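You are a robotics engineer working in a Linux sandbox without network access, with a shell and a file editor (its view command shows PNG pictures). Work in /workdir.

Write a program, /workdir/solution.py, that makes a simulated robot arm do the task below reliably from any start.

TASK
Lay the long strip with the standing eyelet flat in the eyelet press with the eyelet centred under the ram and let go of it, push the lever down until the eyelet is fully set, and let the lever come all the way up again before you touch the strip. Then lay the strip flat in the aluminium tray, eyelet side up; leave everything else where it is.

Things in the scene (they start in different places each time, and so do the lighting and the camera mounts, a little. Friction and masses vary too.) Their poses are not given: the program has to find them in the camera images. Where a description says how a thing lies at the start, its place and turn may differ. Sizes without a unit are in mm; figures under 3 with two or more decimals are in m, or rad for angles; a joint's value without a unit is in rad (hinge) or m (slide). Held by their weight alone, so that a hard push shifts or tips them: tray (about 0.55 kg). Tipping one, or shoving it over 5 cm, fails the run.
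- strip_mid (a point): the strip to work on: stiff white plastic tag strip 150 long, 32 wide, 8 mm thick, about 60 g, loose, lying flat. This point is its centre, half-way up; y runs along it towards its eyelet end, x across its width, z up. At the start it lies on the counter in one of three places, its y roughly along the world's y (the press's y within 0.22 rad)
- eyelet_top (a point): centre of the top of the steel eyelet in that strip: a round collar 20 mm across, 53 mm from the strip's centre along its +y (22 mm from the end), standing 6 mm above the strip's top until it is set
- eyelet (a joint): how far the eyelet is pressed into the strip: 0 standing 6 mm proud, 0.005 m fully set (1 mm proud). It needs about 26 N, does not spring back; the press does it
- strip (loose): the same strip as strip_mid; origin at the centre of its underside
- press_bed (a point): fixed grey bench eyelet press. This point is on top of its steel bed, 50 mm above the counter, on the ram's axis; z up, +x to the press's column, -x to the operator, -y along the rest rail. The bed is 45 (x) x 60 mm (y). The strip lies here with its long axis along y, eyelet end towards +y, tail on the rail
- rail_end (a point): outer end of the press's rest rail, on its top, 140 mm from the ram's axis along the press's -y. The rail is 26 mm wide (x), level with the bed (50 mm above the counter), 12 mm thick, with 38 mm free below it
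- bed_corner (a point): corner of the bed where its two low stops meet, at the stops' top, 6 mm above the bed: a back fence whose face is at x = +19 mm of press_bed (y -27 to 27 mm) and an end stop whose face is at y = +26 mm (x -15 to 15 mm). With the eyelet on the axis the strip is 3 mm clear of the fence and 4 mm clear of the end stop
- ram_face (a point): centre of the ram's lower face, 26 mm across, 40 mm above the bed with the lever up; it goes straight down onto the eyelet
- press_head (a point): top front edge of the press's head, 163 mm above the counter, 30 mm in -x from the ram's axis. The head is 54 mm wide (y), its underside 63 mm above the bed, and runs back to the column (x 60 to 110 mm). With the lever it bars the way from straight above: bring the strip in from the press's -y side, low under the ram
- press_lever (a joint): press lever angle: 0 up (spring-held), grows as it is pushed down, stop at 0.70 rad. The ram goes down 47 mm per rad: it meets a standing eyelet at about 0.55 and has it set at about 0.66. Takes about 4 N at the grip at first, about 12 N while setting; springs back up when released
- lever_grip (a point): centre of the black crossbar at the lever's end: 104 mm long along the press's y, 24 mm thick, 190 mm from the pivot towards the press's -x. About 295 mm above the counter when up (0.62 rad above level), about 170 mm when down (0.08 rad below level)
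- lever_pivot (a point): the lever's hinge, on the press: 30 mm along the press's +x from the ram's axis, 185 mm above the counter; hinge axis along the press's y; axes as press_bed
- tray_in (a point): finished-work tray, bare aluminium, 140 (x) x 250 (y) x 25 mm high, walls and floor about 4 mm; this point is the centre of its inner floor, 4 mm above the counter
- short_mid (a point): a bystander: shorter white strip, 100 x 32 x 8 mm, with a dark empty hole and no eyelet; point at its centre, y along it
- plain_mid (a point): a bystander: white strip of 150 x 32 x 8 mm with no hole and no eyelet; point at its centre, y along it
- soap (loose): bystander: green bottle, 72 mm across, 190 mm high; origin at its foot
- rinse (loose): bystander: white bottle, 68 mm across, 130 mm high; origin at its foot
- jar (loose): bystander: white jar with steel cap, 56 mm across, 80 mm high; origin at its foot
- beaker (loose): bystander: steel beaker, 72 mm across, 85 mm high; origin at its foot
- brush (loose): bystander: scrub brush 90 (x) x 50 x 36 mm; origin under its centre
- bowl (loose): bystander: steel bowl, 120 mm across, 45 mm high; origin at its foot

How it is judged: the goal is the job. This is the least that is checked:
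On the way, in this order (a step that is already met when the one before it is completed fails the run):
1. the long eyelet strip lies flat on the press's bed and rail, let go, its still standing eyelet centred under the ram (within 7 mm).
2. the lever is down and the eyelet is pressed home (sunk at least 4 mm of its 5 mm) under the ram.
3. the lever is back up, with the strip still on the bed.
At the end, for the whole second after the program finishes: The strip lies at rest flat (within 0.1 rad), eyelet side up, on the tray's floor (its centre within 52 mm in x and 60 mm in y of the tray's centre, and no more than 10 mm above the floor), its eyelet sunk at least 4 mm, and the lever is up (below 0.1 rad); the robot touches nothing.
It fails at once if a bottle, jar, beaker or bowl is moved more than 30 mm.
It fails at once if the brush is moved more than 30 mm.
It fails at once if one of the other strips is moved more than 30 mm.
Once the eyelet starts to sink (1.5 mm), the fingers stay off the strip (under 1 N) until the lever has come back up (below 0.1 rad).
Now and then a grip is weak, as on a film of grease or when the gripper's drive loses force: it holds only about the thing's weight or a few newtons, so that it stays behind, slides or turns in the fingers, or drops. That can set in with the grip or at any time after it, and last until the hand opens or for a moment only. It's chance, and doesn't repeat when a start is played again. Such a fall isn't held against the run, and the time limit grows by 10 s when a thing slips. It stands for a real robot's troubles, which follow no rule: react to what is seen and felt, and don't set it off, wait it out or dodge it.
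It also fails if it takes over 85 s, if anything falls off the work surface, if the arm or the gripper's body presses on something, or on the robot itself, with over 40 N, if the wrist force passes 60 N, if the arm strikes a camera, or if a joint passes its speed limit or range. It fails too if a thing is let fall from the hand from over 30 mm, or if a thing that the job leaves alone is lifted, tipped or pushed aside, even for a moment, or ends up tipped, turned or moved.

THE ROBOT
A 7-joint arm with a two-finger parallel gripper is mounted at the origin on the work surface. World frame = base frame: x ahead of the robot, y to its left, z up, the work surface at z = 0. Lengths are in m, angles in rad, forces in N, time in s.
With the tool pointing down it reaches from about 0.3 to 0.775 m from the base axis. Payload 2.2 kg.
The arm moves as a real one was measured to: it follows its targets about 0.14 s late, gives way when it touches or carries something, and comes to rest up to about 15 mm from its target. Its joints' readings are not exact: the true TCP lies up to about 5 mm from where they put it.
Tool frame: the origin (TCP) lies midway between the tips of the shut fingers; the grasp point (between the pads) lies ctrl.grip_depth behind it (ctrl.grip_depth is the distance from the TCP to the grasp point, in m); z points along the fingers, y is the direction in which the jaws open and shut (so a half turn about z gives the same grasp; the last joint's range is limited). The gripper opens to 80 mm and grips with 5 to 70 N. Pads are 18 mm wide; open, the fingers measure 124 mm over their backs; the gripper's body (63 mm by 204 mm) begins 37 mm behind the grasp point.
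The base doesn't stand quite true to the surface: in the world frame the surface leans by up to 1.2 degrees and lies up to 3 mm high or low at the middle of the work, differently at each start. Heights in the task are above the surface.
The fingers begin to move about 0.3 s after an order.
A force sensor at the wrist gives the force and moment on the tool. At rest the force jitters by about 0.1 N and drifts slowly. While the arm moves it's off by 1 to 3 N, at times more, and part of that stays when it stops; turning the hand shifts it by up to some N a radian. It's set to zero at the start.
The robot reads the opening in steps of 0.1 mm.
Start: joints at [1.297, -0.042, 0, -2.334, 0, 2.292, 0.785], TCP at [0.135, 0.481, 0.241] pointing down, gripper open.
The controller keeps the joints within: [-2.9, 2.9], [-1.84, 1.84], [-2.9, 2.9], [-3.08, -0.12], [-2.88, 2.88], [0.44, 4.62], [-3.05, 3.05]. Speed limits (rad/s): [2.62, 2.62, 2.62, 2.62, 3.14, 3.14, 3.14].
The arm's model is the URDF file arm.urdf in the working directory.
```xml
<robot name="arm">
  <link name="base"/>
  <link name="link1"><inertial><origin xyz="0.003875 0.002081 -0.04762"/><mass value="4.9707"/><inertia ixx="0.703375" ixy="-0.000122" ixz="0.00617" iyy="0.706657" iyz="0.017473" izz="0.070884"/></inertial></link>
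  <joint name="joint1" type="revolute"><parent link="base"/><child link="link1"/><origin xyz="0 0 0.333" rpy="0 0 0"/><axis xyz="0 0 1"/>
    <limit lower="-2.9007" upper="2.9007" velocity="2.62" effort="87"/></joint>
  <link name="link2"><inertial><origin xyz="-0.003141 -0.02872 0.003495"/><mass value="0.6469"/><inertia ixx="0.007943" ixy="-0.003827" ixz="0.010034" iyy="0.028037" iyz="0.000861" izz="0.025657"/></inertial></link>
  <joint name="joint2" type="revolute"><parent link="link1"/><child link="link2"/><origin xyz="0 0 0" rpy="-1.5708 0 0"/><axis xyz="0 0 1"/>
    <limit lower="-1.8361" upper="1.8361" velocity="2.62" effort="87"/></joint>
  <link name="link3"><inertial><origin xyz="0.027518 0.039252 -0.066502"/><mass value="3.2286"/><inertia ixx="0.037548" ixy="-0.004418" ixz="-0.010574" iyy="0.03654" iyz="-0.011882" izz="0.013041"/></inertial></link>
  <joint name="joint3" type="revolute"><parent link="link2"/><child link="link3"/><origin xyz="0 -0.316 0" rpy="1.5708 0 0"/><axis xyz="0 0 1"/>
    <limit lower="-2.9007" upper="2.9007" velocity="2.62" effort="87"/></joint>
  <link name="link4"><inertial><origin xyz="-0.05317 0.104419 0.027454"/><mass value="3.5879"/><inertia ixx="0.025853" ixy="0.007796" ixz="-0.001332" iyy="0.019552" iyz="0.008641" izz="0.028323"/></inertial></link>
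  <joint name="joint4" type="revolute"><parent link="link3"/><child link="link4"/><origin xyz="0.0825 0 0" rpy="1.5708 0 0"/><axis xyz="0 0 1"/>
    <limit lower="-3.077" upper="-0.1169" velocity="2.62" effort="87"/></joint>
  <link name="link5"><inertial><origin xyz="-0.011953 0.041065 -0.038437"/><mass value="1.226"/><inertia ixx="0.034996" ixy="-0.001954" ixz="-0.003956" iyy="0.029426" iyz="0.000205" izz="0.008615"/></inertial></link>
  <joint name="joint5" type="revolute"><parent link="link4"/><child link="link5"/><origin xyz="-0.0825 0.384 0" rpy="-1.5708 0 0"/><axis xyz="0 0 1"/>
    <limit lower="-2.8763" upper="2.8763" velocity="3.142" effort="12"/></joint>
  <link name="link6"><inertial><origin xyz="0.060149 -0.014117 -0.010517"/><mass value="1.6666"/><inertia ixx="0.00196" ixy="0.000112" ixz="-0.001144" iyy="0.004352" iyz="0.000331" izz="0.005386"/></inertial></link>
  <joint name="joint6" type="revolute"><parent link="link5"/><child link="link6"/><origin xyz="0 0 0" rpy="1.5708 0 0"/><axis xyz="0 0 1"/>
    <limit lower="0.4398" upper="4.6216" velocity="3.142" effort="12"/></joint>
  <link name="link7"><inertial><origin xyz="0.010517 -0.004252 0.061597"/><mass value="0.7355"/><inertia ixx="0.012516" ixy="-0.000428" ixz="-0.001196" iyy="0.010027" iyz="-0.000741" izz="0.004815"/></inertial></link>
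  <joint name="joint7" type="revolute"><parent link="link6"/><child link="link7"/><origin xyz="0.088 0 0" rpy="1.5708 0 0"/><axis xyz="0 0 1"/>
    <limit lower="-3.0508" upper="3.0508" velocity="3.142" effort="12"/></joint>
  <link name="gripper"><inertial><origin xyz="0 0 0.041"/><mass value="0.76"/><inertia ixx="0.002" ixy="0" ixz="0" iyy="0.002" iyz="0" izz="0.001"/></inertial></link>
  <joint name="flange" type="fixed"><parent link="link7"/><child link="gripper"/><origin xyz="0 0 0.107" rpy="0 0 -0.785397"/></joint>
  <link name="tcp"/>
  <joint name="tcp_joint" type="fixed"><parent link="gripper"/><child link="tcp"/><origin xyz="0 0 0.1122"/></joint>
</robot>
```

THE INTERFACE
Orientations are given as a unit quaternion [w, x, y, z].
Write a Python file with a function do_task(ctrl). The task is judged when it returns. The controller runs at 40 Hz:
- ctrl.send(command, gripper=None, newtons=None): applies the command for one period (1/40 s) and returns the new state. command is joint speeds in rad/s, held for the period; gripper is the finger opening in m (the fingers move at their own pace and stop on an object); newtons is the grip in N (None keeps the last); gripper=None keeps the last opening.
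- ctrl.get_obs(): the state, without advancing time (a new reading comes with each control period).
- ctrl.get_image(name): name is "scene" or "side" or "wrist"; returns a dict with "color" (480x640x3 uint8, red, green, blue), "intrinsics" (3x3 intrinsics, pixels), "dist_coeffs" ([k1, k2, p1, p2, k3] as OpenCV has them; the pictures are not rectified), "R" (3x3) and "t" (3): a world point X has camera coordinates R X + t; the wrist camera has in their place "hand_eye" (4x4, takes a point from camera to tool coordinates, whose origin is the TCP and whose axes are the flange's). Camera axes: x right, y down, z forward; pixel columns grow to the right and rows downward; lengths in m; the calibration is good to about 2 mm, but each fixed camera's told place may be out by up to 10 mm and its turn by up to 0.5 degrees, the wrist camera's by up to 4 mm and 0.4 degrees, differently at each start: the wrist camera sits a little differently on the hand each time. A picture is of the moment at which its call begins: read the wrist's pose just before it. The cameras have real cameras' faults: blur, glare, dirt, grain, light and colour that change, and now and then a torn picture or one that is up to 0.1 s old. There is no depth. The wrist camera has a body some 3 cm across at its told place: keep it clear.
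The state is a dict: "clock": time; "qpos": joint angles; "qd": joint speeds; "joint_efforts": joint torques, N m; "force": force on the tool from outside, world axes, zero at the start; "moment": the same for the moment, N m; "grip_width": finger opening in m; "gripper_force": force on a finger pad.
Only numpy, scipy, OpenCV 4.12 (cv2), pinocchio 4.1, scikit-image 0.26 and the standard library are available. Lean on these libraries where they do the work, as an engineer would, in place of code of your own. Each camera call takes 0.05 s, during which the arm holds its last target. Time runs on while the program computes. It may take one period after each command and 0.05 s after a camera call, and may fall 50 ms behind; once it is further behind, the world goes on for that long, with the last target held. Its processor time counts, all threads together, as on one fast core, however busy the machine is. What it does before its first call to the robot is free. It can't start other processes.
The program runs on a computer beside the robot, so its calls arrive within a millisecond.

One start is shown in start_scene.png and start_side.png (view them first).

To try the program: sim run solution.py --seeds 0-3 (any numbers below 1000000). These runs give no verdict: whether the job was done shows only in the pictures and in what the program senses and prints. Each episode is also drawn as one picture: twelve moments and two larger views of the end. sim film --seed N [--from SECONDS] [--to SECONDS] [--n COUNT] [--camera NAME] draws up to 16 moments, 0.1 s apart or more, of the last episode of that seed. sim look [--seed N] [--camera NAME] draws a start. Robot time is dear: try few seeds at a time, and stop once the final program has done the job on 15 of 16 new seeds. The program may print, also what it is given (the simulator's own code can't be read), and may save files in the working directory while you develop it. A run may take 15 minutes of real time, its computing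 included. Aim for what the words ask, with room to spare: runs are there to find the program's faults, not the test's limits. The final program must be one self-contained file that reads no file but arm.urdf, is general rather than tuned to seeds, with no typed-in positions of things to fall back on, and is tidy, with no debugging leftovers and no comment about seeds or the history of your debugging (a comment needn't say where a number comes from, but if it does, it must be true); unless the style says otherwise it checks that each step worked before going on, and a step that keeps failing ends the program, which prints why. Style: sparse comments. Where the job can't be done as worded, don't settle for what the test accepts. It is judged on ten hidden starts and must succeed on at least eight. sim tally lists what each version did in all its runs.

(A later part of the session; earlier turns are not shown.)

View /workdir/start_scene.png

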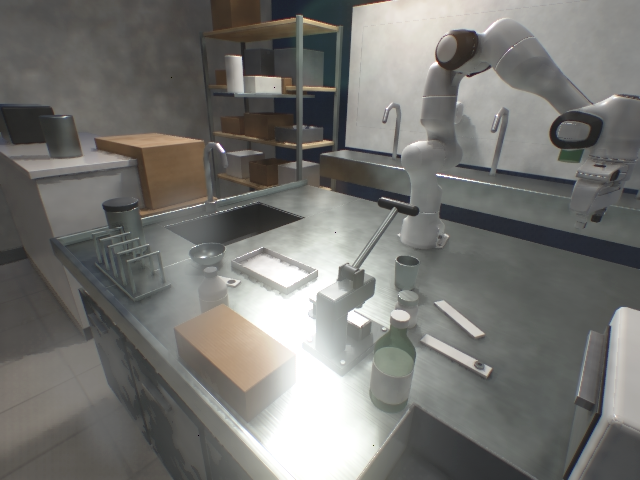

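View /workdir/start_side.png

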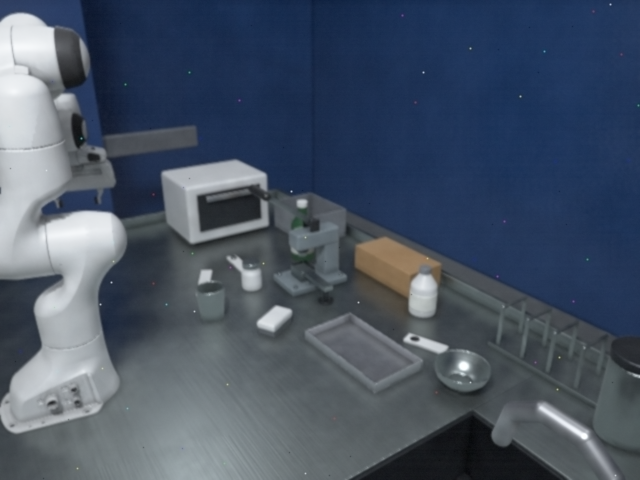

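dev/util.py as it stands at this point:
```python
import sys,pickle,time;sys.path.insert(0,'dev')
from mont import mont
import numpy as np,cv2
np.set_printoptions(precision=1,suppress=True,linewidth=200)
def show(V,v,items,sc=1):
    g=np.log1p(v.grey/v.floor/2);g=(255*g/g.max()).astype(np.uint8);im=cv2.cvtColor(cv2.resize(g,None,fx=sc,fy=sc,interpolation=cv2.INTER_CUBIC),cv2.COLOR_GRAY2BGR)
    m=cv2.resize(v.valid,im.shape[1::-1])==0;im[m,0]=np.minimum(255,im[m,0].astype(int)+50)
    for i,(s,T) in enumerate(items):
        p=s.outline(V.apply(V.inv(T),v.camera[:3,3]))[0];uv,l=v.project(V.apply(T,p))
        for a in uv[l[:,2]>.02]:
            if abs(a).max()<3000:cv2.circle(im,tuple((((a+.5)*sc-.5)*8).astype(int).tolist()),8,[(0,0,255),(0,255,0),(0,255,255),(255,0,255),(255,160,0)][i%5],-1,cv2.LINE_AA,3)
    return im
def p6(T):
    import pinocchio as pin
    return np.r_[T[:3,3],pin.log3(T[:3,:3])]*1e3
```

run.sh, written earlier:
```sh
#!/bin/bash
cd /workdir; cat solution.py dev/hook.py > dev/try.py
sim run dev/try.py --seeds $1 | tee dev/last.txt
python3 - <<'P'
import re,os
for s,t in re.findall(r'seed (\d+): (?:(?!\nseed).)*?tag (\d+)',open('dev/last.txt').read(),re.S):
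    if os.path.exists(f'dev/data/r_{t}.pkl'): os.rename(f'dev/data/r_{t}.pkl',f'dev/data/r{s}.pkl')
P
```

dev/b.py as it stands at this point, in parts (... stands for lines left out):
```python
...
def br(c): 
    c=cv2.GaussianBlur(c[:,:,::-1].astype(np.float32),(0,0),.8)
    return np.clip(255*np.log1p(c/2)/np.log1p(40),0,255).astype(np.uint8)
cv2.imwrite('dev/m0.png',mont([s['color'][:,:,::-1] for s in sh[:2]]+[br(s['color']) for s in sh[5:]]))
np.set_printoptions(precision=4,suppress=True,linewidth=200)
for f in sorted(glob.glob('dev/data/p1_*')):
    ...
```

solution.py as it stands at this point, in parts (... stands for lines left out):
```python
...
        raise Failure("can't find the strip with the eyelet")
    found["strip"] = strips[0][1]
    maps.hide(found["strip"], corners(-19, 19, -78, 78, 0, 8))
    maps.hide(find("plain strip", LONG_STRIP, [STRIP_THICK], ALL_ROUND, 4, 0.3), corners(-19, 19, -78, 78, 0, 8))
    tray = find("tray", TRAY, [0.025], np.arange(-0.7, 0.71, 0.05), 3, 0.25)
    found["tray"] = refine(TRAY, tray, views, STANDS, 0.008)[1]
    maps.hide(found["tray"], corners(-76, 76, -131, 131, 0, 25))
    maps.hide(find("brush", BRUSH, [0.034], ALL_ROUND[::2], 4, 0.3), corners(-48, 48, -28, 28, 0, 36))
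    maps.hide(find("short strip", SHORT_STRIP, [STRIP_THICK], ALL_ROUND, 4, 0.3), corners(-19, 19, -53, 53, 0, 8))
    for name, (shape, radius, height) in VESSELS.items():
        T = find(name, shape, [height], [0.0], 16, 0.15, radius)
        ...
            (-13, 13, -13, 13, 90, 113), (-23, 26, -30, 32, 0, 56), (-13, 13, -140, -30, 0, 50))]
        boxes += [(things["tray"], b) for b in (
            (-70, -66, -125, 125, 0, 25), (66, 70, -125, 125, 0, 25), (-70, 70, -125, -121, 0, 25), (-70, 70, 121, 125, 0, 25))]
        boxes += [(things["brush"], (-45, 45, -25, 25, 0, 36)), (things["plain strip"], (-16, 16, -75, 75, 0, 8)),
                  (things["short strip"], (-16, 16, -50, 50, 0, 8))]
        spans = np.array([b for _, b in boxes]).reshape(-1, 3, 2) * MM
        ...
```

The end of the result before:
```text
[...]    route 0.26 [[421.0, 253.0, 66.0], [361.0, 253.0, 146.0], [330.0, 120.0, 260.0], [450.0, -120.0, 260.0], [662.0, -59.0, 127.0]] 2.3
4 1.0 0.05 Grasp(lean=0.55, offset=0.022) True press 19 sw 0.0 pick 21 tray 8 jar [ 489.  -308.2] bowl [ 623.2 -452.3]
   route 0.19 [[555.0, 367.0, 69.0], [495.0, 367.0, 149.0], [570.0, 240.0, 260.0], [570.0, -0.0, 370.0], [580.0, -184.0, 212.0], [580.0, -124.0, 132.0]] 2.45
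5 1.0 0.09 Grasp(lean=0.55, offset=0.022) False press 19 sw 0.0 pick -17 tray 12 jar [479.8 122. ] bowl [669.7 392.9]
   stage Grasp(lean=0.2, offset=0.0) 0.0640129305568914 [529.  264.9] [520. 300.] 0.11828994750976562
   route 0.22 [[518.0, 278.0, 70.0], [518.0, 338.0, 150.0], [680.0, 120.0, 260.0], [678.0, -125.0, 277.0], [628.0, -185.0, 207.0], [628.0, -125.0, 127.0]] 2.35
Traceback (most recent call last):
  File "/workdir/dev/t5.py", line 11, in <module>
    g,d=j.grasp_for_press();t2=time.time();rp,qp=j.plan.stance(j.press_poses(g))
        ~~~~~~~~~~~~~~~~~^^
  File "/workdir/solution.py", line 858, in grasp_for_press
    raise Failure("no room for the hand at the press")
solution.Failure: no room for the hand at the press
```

```bash
cd /workdir; wc -l solution.py; dev/run.sh 4
```

```text
1085 solution.py
seed 4: ran (27.93 s, 2.11 s of it while the program computed)
  peaks (forces smoothed over 0.04 s; joint_speed as a share of its limit): {'wrist_N': 11.9, 'joint_speed': 0.54}
  printed:
      7.3 s  found the press at [0.606 0.011], the strip at [0.557 0.39 ] and the tray at [ 0.422 -0.295]
            fit PRESS [6] 0.3 [ 1.   0.8  3.9 -6.8 -2.6  5.5]
            fit PRESS [6, 7] 0.38 [ 0.1 -0.2 -0.3 -3.7 -0.7  2.4]
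     11.0 s  pick Grasp(lean=0.55, offset=0.022) room 22
            fit STANDING [8] 0.61 [ 0.6  5.4  3.6  0.4  0.3 20. ]
            fit STANDING [9] 0.57 [  0.2  -0.5  -0.6 -10.    0.   -5.9]
     16.1 s    picked w=31.2
            fit STANDING [10] 0.55 [ 0.   0.3 -0.3 -5.  -0.  -1.2]
            fit STANDING [11] 0.55 [-0.1  0.5 -0.3 -2.8 -0.   1.1]
            fit STANDING [12] 0.53 [-0.4 -1.1  0.3  0.4 -0.   0.5]
     23.4 s  strip on the bed, eyelet [-1. -2.] mm from the ram's axis
            fit LEVER [13] 0.56 [ 2.3 -2.4 -2.6  0.   0.  -1.2]
     26.6 s  stopped: ran into something
    Traceback (most recent call last):
      File "/workdir/dev/try.py", line 1115, in do_task
        job.run()
        ~~~~~~~^^
      File "/workdir/dev/try.py", line 1073, in run
        self.attempt(self.pull_lever, "push the lever home")
        ~~~~~~~~~~~~^^^^^^^^^^^^^^^^^^^^^^^^^^^^^^^^^^^^^^^^
      File "/workdir/dev/try.py", line 1063, in attempt
        if step():
           ~~~~^^
      File "/workdir/dev/try.py", line 1042, in pull_lever
        arm.move(*(on_bar(a) for a in np.linspace(0, 0.5, 6)), speed=0.13)
        ~~~~~~~~^^^^^^^^^^^^^^^^^^^^^^^^^^^^^^^^^^^^^^^^^^^^^^^^^^^^^^^^^^
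      File "/workdir/dev/try.py", line 581, in move
        self.follow(self.straight(self.q, *goals), speed, limit=limit)
        ~~~~~~~~~~~^^^^^^^^^^^^^^^^^^^^^^^^^^^^^^^^^^^^^^^^^^^^^^^^^^^
      File "/workdir/dev/try.py", line 576, in follow
        raise Failure("ran into something")
    program.Failure: ran into something
    
    tag 63670 steps 23.1
seed 4 drawn, picture: /workdir/pics/film_18_4.png
1 run
```

View /workdir/pics/film_18_4.png

```bash
cd /workdir; cat > dev/vw.py <<'E'
from util import *
sys.path.insert(0,'.')
import solution as V
from solution import *
def load(k):
    d=pickle.load(open(f'dev/data/r{k}.pkl','rb'));d['vs']=[View([p],p['T'],p['w']).mount(d['H']) for p in d['views']];return d
def forces(d,a,b,st=1):
    K=Kinematics();L=d['log']
    for r in L[(L[:,0]>a)&(L[:,0]<b)][::st]:
        print('%.2f'%r[0],K.fk(r[8:15])[:3,3]*1e3,(K.fk(r[1:8])-K.fk(r[8:15]))[:3,3]*1e3,r[15:18],r[18:21]*1e3,round(r[21]*1e3,1),round(r[22],1))
if __name__=='__main__':
    d=load(sys.argv[1]);ims=[];f=d['things']
    if sys.argv[2]=='f': forces(d,*map(float,sys.argv[3:5]),int(sys.argv[5]));sys.exit()
    for i in range(int(sys.argv[2]),min(len(d['vs']),int(sys.argv[3]))):
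        items=[(getattr(V,n),r[1]) for n,ix,r in d['fits'] if ix[-1]==i]
        if i<6 and f: items=[(PRESS,f['press']),(STANDING,f['strip']),(TRAY,f['tray']),(BRUSH,f['brush']),(SHORT_STRIP,f['short strip']),(LONG_STRIP,f['plain strip'])]+[(VESSELS[n][0],f[n]) for n in VESSELS]
        elif i>7 and d['press'] is not None: items+=[(PRESS,d['press'])]
        im=show(V,d['vs'][i],items);cv2.putText(im,'%d %.1f'%(i,d['views'][i]['clock']),(8,24),0,.7,(0,255,255),2);ims.append(im)
    cv2.imwrite('dev/m0.png',mont(ims,3))
E
python3 dev/vw.py 4 5 14; python3 dev/vw.py 4 f 25.3 26.7 1;  python3 dev/vw.py 4 f 13.6 15.9 2; python3 dev/vw.py 4 f 20.8 22.6 2
```

View /workdir/dev/m0.png

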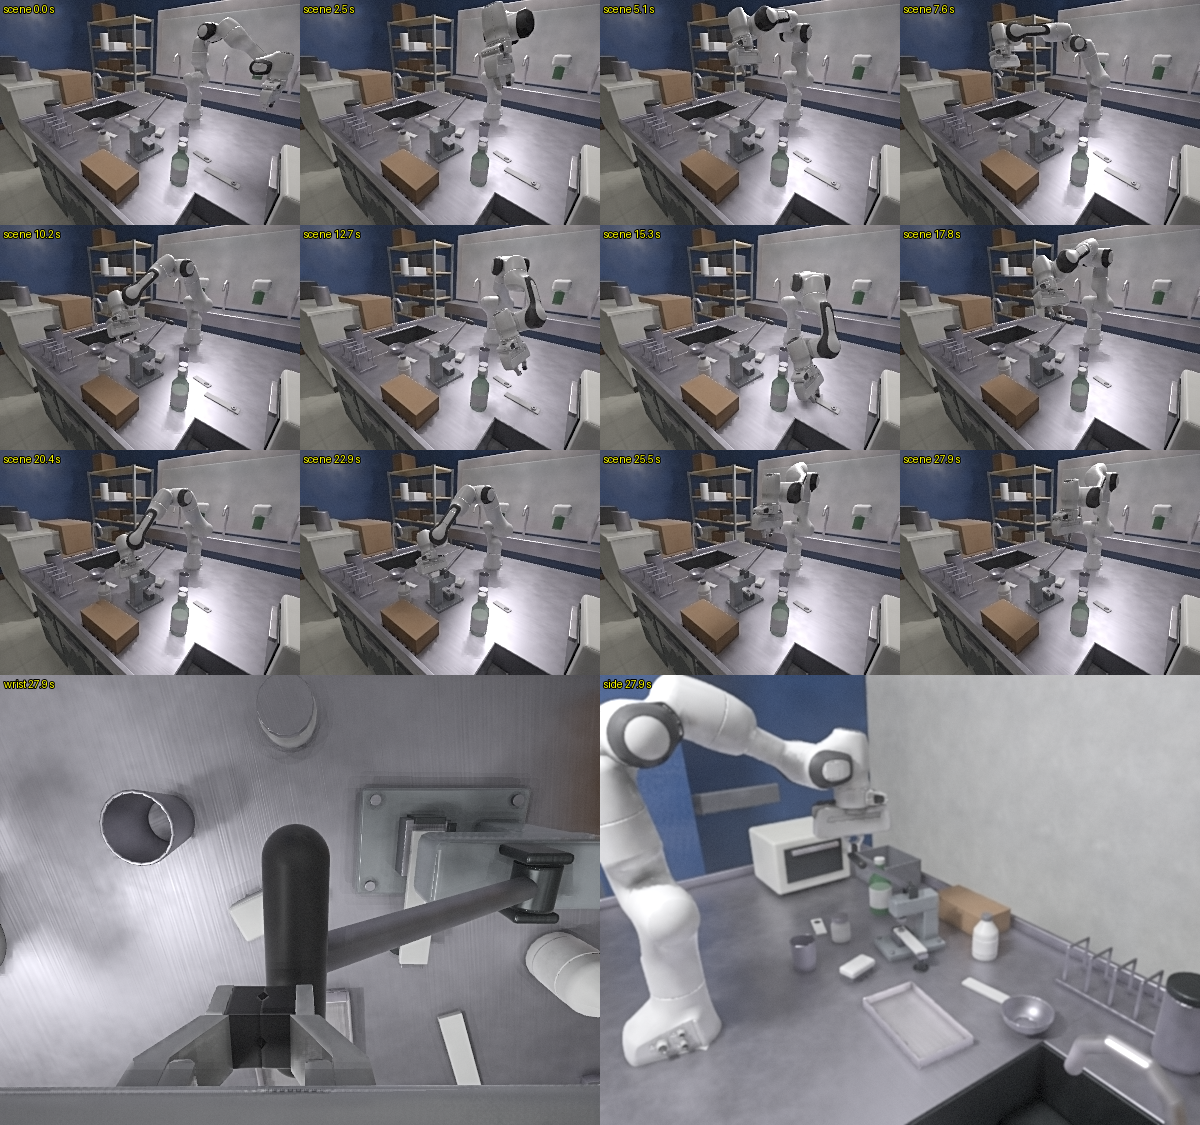

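```text
25.31 [485.4  37.  350.2] [0.4 0.2 0.1] [ 0.2 -0.  -0.1] [ 5.9 -7.9 -2. ] 48.0 0.0
25.33 [485.4  37.  350.2] [0.4 0.2 0.1] [ 0.3 -0.2 -0.1] [ 2.4 -5.8 -3.1] 47.3 0.0
25.36 [485.4  37.  350.2] [0.4 0.2 0.1] [ 0.3 -0.1 -0.1] [-2.5  0.5 -1.7] 45.9 0.0
25.38 [485.4  37.  350.2] [0.4 0.2 0.1] [ 0.3 -0.1  0. ] [ -3.8 -10.6   0.8] 43.9 0.0
25.41 [485.4  37.  350.2] [0.4 0.2 0.1] [ 0.2 -0.1 -0.1] [ 5.8 -8.7 -1. ] 41.9 0.0
25.43 [485.4  37.  350.2] [0.4 0.2 0.1] [ 0.3 -0.1 -0.1] [ 7.5 -1.9 -0.2] 39.5 0.0
25.46 [485.4  37.  350.2] [0.4 0.2 0.1] [ 0.3 -0.1 -0.1] [ 3.7 -5.6  4.2] 37.2 0.0
25.48 [485.4  37.  350.2] [0.4 0.2 0.1] [ 0.2 -0.2 -0.2] [  1.9 -11.9   5.8] 34.7 0.0
25.51 [485.4  37.  350.2] [0.4 0.2 0.1] [ 0.2 -0.3 -0.1] [ 1.7 -9.7  9. ] 32.2 0.0
25.53 [485.4  37.  350.2] [0.4 0.2 0.1] [ 0.3 -0.4 -0.2] [ -0.2 -11.4   5.9] 29.8 0.0
25.56 [485.4  37.  350.2] [0.4 0.2 0.1] [ 0.3 -0.3 -0.2] [-0.9 -1.2  2.7] 27.3 0.0
25.58 [485.4  37.1 350.2] [0.4 0.1 0.1] [ 0.4 -0.1 -0.1] [15.1 -7.7  2.6] 24.8 0.0
25.61 [485.4  37.1 350.2] [0.4 0.1 0.1] [ 0.4 -0.  -0.1] [ 12.2 -10.4   2.6] 22.4 0.0
25.63 [485.4  37.1 350.2] [0.4 0.1 0.1] [ 0.3 -0.1 -0.2] [  2.4 -13.3   9.7] 19.9 0.0
25.66 [485.4  37.1 350.2] [0.4 0.1 0.1] [ 0.2 -0.1 -0.2] [ 10.1 -12.    3.4] 17.3 0.0
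25.68 [485.4  37.1 350.3] [0.4 0.1 0.1] [ 0.4 -0.  -0.1] [  5.8 -12.1   6.9] 14.8 0.0
25.71 [485.4  37.1 350.3] [0.4 0.1 0.1] [ 0.6  0.  -0.2] [ 3.1 -8.2  7.9] 12.3 0.0
25.73 [485.4  37.1 350.3] [0.4 0.1 0. ] [ 0.2 -0.  -0.1] [  4.2 -15.2   5.3] 9.9 0.0
25.76 [485.4  37.2 350.3] [0.4 0.  0. ] [ 0.4 -0.1  0. ] [ 3.6 -7.2  9.3] 7.4 0.0
25.78 [485.4  37.2 350.3] [0.3 0.  0. ] [ 0.4 -0.1 -0. ] [ -4.  -14.9  13.3] 4.8 0.0
25.81 [485.5  37.2 350.3] [ 0.3  0.  -0. ] [ 0.4 -0.1  0. ] [ 12.2 -12.8   0.6] 2.9 0.0
25.83 [485.5  37.2 350.3] [ 0.3  0.  -0. ] [ 0.5 -0.1 -0.1] [  2.9 -17.8   6.1] 1.7 0.0
25.86 [485.5  37.2 350.4] [ 0.3  0.  -0. ] [ 0.5 -0.1  0.1] [ -4.7 -18.   14.9] 1.0 0.0
25.88 [485.5  37.2 350.4] [ 0.3  0.  -0.1] [ 0.6 -0.2  0.1] [ -4.1 -18.1  12.9] 0.6 0.0
25.91 [485.5  37.2 350.4] [ 0.3 -0.  -0.2] [ 0.5 -0.   0.2] [ 8.  -9.8  8.2] 0.5 0.0
25.93 [485.5  37.2 350.4] [ 0.3 -0.  -0.6] [ 0.4 -0.   0.1] [  8.8 -10.3   4. ] 0.5 0.0
25.96 [485.5  37.2 350.3] [ 0.4 -0.1 -1.2] [ 0.7 -0.2  0.6] [  3.6 -19.5   5.4] 0.5 0.0
25.98 [485.5  37.2 350.1] [ 0.4 -0.2 -2.1] [0.2 0.1 1.3] [1.9 7.7 4.1] 0.5 0.0
26.01 [485.6  37.2 349.5] [ 0.4 -0.3 -3.1] [0.  0.2 2.1] [ 8.4 14.8 -1.4] 0.5 0.0
26.03 [485.8  37.2 348.3] [ 0.3 -0.4 -4.1] [ 0.9 -0.2  2.3] [16.3  4.8 -1.5] 0.5 0.0
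26.06 [486.   37.1 346.5] [ 0.2 -0.5 -4.9] [ 1.  -0.1  1.6] [ 20.2 -14.9   7.3] 0.5 0.0
26.08 [486.3  37.  344.1] [ 0.  -0.6 -5.3] [ 0.4 -0.4  1.4] [ 27.5 -27.    4.6] 0.5 0.0
26.11 [486.5  36.8 341. ] [-0.1 -0.6 -5.3] [ 0.2 -0.4  3. ] [ 25.2 -30.4   3.2] 0.5 0.0
26.13 [486.7  36.5 337.4] [-0.1 -0.5 -5. ] [-0.3  0.9  1.1] [ 11.5 -24.4   1. ] 0.5 0.0
26.16 [486.9  36.1 333.7] [-0.2 -0.4 -4.4] [1.2 2.  1.1] [  2.3 -13.2   3.6] 0.5 0.0
26.18 [487.   35.7 329.8] [-0.2 -0.2 -3.8] [ 0.5 -0.3  0.1] [-8.  -5.6  4.7] 0.5 0.0
26.21 [487.2  35.4 326.1] [-0.2 -0.1 -3.3] [-1.  -0.6 -0.9] [ -9.4 -10.4   2.8] 0.5 0.0
26.23 [487.3  35.1 322.5] [-0.3  0.  -2.9] [-0.3  0.1 -0.3] [-22.9 -16.2   0. ] 0.5 0.0
26.26 [487.5  34.8 319.1] [-0.5  0.1 -2.8] [ 0.5 -0.7 -0.7] [-30.8 -20.    5.8] 0.5 0.0
26.28 [487.6  34.6 316. ] [-0.8  0.1 -2.7] [ 0.5 -0.  -1.5] [-18.8 -48.7   3.4] 0.5 0.0
26.31 [487.5  34.6 313. ] [-1.3  0.2 -2.8] [ 0.4 -0.7 -0.9] [-27.8 -61.4   4.8] 0.5 0.0
26.33 [486.7  34.7 310.3] [-1.2  0.  -3.2] [-21.7   1.8  14.5] [ 534.5 4462.8  -32.8] 0.4 9.4
26.36 [484.5  35.1 308.3] [ 0.9 -0.3 -1.1] [-4.5  0.2  3.6] [-144.6  786.3    1.4] 0.4 2.6
26.38 [483.7  35.3 307.4] [ 1.9 -0.5  0.4] [-3.  -0.1 -3.7] [-99.9 329.8  14.6] 0.5 0.8
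26.41 [484.   35.3 307.6] [ 2.  -0.5  2.7] [-4.  -2.1 -0.2] [-396.8  653.7    1. ] 0.5 1.5
26.43 [485.3  35.1 309.5] [ 1.4 -0.3  5. ] [-1.2  0.  -3. ] [-111.6  157.8   14.9] 0.5 0.1
26.46 [487.1  35.1 313. ] [-0.2  0.   6.5] [-1.5  0.1 -3.4] [ -5.1  20.  -15.9] 0.5 0.1
26.48 [488.5  35.1 317.7] [-1.6  0.3  6.8] [ 0.4  0.2 -0.3] [  14.9 -454.3   -1.1] 0.5 0.0
26.51 [488.4  35.2 322.7] [-1.7  0.6  6.7] [0.8 0.6 2.1] [  21.9 -334.     6.4] 0.5 0.0
26.53 [487.3  35.2 327.7] [-0.8  0.9  6.7] [ 1.  -0.4 -0.7] [-4.8  2.7 -2.6] 0.5 0.0
26.56 [486.4  35.2 332.7] [-0.   1.2  6.4] [-0.4 -1.  -1.9] [-17.9 195.9   2.3] 0.5 0.0
26.58 [486.2  35.4 337.6] [-0.   1.3  4.8] [ 0.4 -0.5  0.5] [-19.2 158.4  -8. ] 0.5 0.0
26.61 [486.6  35.6 341.8] [-0.5  1.1  2.1] [1.  0.3 3.9] [ -6.3 -33.9  -1.8] 0.5 0.0
26.63 [487.   35.8 344.6] [-0.9  0.9 -0.3] [1.4 0.4 5. ] [  22.1 -131.2   -0.5] 0.5 0.0
13.62 [555.1 370.1  45. ] [ 0.8  1.5 -5. ] [-0.3  0.8 -2.9] [-812.4  101.1    0. ] 48.0 0.0
13.68 [555.4 371.7  36.6] [ 0.8  0.7 -4. ] [-0.9  1.1 -1.5] [-808.3  101.4    6.9] 48.0 0.0
13.72 [555.9 372.8  28.4] [ 0.4  0.1 -3.1] [ 0.6 -0.9 -1.8] [-804.1   64.8   -0.4] 48.0 0.0
13.78 [556.4 373.3  21. ] [-0.  -0.3 -2. ] [-0.3 -1.1 -3.2] [-859.5   81.6  -10.5] 48.0 0.0
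13.82 [556.7 373.4  15. ] [-0.3 -0.4 -0.6] [ 1.4 -1.6 -3.3] [-902.6   86.6    3.7] 48.0 0.0
13.88 [556.9 373.4  11.5] [-0.5 -0.4  0.8] [ 0.4 -0.9 -4.2] [-926.9   92.9   -8.5] 48.0 0.0
13.93 [556.7 373.2  10.4] [-0.4 -0.2  1.2] [ 0.3 -0.9 -3. ] [-886.2  166.    33. ] 48.0 0.0
13.97 [557.  373.4  11.1] [-0.6 -0.4  0.5] [ 0.5 -0.4 -1.3] [-834.6   79.9   -6.9] 48.0 0.0
14.03 [557.3 373.6  11.8] [-0.9 -0.6 -0.3] [ 0.5 -0.8 -0.8] [-787.1   53.   -12.7] 48.0 0.0
14.07 [557.3 373.5  11.9] [-0.9 -0.5 -0.3] [ 1.4 -0.3 -1.6] [-815.6   52.9   -7.8] 48.0 0.0
14.12 [556.9 373.3  11.5] [-0.5 -0.3  0.1] [ 1.1 -0.3 -2. ] [-840.9   73.7   -0.9] 48.0 0.0
14.18 [556.5 373.1  11.1] [-0.2 -0.1  0.1] [ 0.8 -0.9 -1.8] [-842.6   96.8    3.5] 48.0 0.0
14.22 [556.4 373.   10.9] [-0.   0.  -0.5] [ 1.  -0.7 -1.5] [-790.3   49.3   -7.5] 48.0 0.0
14.28 [556.2 372.8  10.5] [ 0.1  0.2 -0.9] [ 0.5 -1.  -2. ] [-806.6   74.9   -1.8] 48.0 0.0
14.32 [556.  372.6   9.6] [ 0.3  0.4 -1. ] [ 0.3 -1.1 -2. ] [-827.2   86.7   -3.8] 48.0 0.0
14.38 [555.8 372.5   8.6] [ 0.6  0.5 -0.8] [ 0.5 -1.  -0.1] [-611.3   52.9  -31.6] 48.0 0.9
14.43 [556.2 372.8   8.2] [ 0.1  0.2 -1.3] [-1.7 -3.4  3.8] [-668.8  653.2  312.4] 48.0 2.7
14.47 [556.3 372.9   8.3] [ 0.   0.1 -1.3] [-2.5 -3.9  3.5] [-806.6  763.6  407.8] 48.0 2.6
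14.53 [556.3 372.9   8.3] [ 0.   0.1 -0.9] [-2.6 -3.7  3.4] [-834.9  760.4  383.3] 48.0 2.4
14.57 [556.3 372.9   8.3] [ 0.   0.1 -0.2] [-2.7 -3.6  3.3] [-839.1  766.6  395.3] 48.0 2.3
14.62 [556.3 372.9   8.3] [0.  0.1 0.4] [-2.8 -3.7  3.3] [-824.7  778.1  399.6] 48.0 2.5
14.68 [556.3 372.9   8.3] [0.  0.1 0.8] [-2.5 -3.2  2.3] [-863.7  703.1  366.5] 48.0 2.0
14.72 [556.3 372.9   8.4] [0.  0.1 0.8] [-2.  -3.1  1.9] [-852.9  630.9  310.6] 48.0 1.8
14.78 [556.3 372.9   8.4] [0.  0.1 0.8] [-2.  -3.3  1.9] [-863.5  640.   315.9] 48.0 1.8
14.82 [556.3 372.9   8.5] [-0.   0.1  0.7] [-1.4 -3.   1. ] [-873.2  537.8  268.1] 48.0 1.3
14.88 [556.4 372.9   8.6] [-0.   0.1  0.6] [-0.8 -2.2  0.3] [-856.4  396.9  184.6] 48.0 1.0
14.93 [556.4 372.9   8.6] [-0.   0.1  0.6] [-0.8 -2.3  0.3] [-874.3  400.5  185.2] 48.0 1.0
14.97 [556.4 372.9   8.6] [-0.   0.1  0.6] [-0.7 -2.4  0.3] [-879.3  398.6  186.7] 48.0 1.0
15.03 [556.4 372.9   8.6] [-0.   0.1  0.6] [-0.7 -2.5  0.2] [-877.1  403.6  190.1] 48.0 1.0
15.07 [556.3 373.1   8.6] [ 0.1 -0.1  0.6] [-1.2 -1.4 -0.3] [-694.5  410.3  177.2] 45.9 0.9
15.12 [556.  373.5   8.7] [ 0.3 -0.5  0.5] [-0.3 -0.9 -0.8] [-698.6  342.3  150.3] 41.9 0.7
15.18 [555.8 373.8   8.7] [ 0.5 -0.8  0.5] [-0.4 -0.8 -1.1] [-682.7  313.2  126.1] 37.2 0.6
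15.22 [555.8 373.9   8.7] [ 0.5 -0.9  0.5] [-0.2 -0.8 -0.9] [-669.6  273.   124.6] 32.2 0.5
15.28 [555.9 373.8   8.7] [ 0.5 -0.8  0.5] [-0.2 -1.1 -1.2] [-733.6  270.2   95.5] 31.2 40.0
15.32 [555.9 373.8   8.7] [ 0.5 -0.8  0.5] [-0.1 -0.8 -1.3] [-701.   264.6   93.6] 31.2 40.0
15.38 [555.9 373.8   8.7] [ 0.5 -0.8  0.6] [-0.2 -0.9 -1.4] [-725.3  282.9  109.1] 31.2 39.9
15.43 [556.  373.9   9. ] [ 0.4 -0.9  1.2] [ 0.2 -0.9 -2.4] [-877.8  187.7   54.6] 31.2 40.0
15.47 [556.4 374.   10. ] [-0.  -1.   2.2] [ 0.4 -0.7 -3.6] [-975.    99.2    1.2] 31.2 40.0
15.53 [556.8 374.1  12.5] [-0.4 -1.1  3.4] [ 0.5 -1.6 -3.6] [-974.5   90.9  -12. ] 31.2 40.0
15.57 [557.1 374.1  16.5] [-0.7 -1.1  4. ] [ 0.3 -1.  -3.2] [-940.4   95.    -8.3] 31.2 40.0
15.62 [557.2 373.8  21.5] [-0.8 -0.8  3.8] [-0.4 -1.2 -2.6] [-910.5   86.6   -9.3] 31.2 40.0
15.68 [557.  373.5  26.8] [-0.6 -0.5  2.7] [ 0.4 -1.9 -1.9] [-901.5   83.1  -18.1] 31.2 40.0
15.72 [556.5 373.4  31.2] [-0.2 -0.4  1.2] [ 0.7 -1.7 -1.4] [-841.3   99.    13. ] 31.2 40.0
15.78 [556.2 373.2  34.1] [ 0.1 -0.2 -0.3] [ 0.3 -1.4 -1. ] [-836.4  112.7    9.1] 31.2 40.0
15.82 [556.3 373.   35.1] [ 0.1  0.  -0.9] [ 0.7 -0.7 -1.1] [-782.5   31.5  -25.9] 31.2 40.0
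15.88 [556.2 372.9  34.8] [ 0.1  0.1 -0.6] [ 0.9 -1.6 -2. ] [-930.2   92.5  -22.5] 31.2 40.0
20.82 [591.8 -63.6  66.8] [ 0.4  0.5 -1.4] [ 0.2 -0.5 -1.6] [-799.1  134.9    1.2] 31.2 40.0
20.88 [592.3 -61.3  65.8] [ 0.3 -0.6 -1.3] [ 0.5  0.2 -2.4] [-822.   122.5  -17.2] 31.2 40.0
20.93 [592.1 -60.6  64.9] [ 0.7 -1.  -0.7] [-0.3  0.1 -3.1] [-799.9  193.9   46.7] 31.2 40.0
20.98 [591.9 -61.1  64.4] [ 1.  -0.5 -0.2] [-0. -1. -3.] [-930.5  206.4   17.7] 31.2 40.0
21.02 [591.8 -61.5  64.3] [ 1.  -0.1 -0.1] [-0.7 -1.  -2.6] [-962.3  186.7    3.1] 31.2 40.0
21.07 [591.9 -61.6  64.4] [ 0.9 -0.  -0.2] [-0.1 -0.1 -2.4] [-860.7  185.2    9.8] 31.2 40.0
21.12 [592.1 -61.6  64.5] [ 0.7  0.  -0.4] [-0.5 -0.6 -2.3] [-918.2  178.4    3.9] 31.2 40.0
21.18 [592.2 -61.7  64.5] [ 0.6  0.1 -0.7] [-0.3 -0.3 -2. ] [-881.8  165.1   -1.7] 31.2 40.0
21.23 [592.2 -61.6  64. ] [ 0.6  0.  -1. ] [ 0.2 -0.4 -2. ] [-880.1  159.8   12.6] 31.2 40.0
21.27 [592.2 -61.6  63.1] [ 0.6 -0.  -0.9] [-0.2 -0.4 -2.2] [-925.1  181.4    3.8] 31.2 40.0
21.32 [592.3 -61.5  61.9] [ 0.5 -0.1 -0.7] [ 0.5 -0.5 -2.5] [-878.6  164.     1.1] 31.2 40.0
21.38 [592.5 -61.8  60.7] [ 0.4  0.2 -0.3] [ 0.7 -0.7 -2. ] [-910.9  156.2   -1.1] 31.2 40.0
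21.43 [592.5 -62.   59.6] [ 0.4  0.4 -0.2] [ 0.6 -0.6 -2.5] [-933.5  147.1   -3.1] 31.2 40.0
21.48 [592.7 -61.9  59.4] [ 0.1  0.3 -0.9] [ 0.7 -0.4 -1.7] [-819.6  139.1    8.5] 31.2 40.0
21.52 [592.7 -61.9  59.3] [ 0.1  0.3 -1.7] [-0.2 -0.7  0.5] [-641.   176.8   51.8] 31.2 40.0
21.57 [592.8 -61.9  59.3] [ 0.   0.3 -2.5] [-1.2 -0.8  2.5] [-430.4  250.4  144. ] 31.2 40.0
21.62 [593.  -61.9  59.4] [-0.2  0.3 -2.5] [ 0.2 -0.5 -0.9] [-727.8  172.    45. ] 31.2 40.0
21.68 [593.1 -61.8  59.3] [-0.3  0.2 -2. ] [-0.5 -0.8  2.1] [-550.9  230.7  105.8] 31.2 40.0
21.73 [593.1 -61.8  59.3] [-0.3  0.2 -1.3] [-0.3 -0.8  2.3] [-506.6  201.9   90.5] 31.2 40.0
21.77 [593.1 -61.8  59.3] [-0.3  0.2 -0.5] [-0.4 -0.8  2.3] [-517.8  199.1   93.7] 31.2 40.0
21.82 [593.1 -61.8  59.3] [-0.3  0.2 -0.1] [-0.4 -0.9  2.3] [-523.3  217.2  104.8] 31.2 40.0
21.88 [593.1 -61.8  59.3] [-0.3  0.2  0. ] [-0.4 -1.   2.3] [-538.   214.1   97.9] 31.2 40.0
21.93 [593.1 -61.8  59.3] [-0.3  0.2  0. ] [-0.5 -1.   2.4] [-544.5  225.   100.5] 31.2 40.0
21.98 [593.1 -61.8  59.3] [-0.3  0.2  0. ] [-0.5 -1.1  2.4] [-550.   227.7  108.8] 31.2 40.0
22.02 [593.1 -61.8  59.3] [-0.3  0.2  0. ] [-0.1 -0.9  2.1] [-600.3  171.4   63.7] 31.2 40.0
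22.07 [593.1 -61.8  59.3] [-0.3  0.2  0. ] [ 0.1 -1.2  1.9] [-626.7  141.3   44.2] 31.2 40.0
22.12 [593.1 -61.8  59.3] [-0.3  0.2  0. ] [ 0.1 -1.3  2. ] [-638.9  152.5   46.3] 31.2 40.0
22.18 [593.1 -61.8  59.3] [-0.3  0.2  0. ] [ 0.  -1.4  1.9] [-645.8  162.5   43.6] 31.2 40.0
22.23 [593.1 -61.6  59.3] [-0.3  0.   0. ] [ 0.6  0.1 -2.1] [-802.2  180.    30.4] 33.4 0.0
22.27 [593.1 -61.2  59.1] [-0.2 -0.4  0.1] [ 0.8 -0.3 -2.3] [-799.9  143.9    4.3] 37.4 0.0
22.32 [593.1 -60.9  59.2] [-0.3 -0.7  0.1] [ 0.7  0.  -1.7] [-788.6  125.9    5.7] 42.1 0.0
22.38 [593.1 -60.9  59.2] [-0.3 -0.7  0.1] [ 0.6 -0.4 -1.8] [-831.6  148.3    7.5] 45.9 0.0
22.43 [593.1 -60.9  59.2] [-0.3 -0.7  0.1] [ 0.6 -0.1 -1.8] [-803.8  146.     8.8] 47.2 0.0
22.48 [593.1 -60.9  59.2] [-0.3 -0.7  0.3] [ 0.5 -0.2 -1.8] [-817.5  137.6   -2.6] 47.7 0.0
22.52 [593.1 -60.9  59.2] [-0.3 -0.7  1.5] [ 0.5 -0.2 -2.1] [-817.5  143.4    3.9] 48.0 0.0
22.57 [593.4 -61.1  59.9] [-0.5 -0.6  3.9] [ 0.6 -0.5 -3.6] [-847.4  189.2   24.9] 48.0 0.0
```

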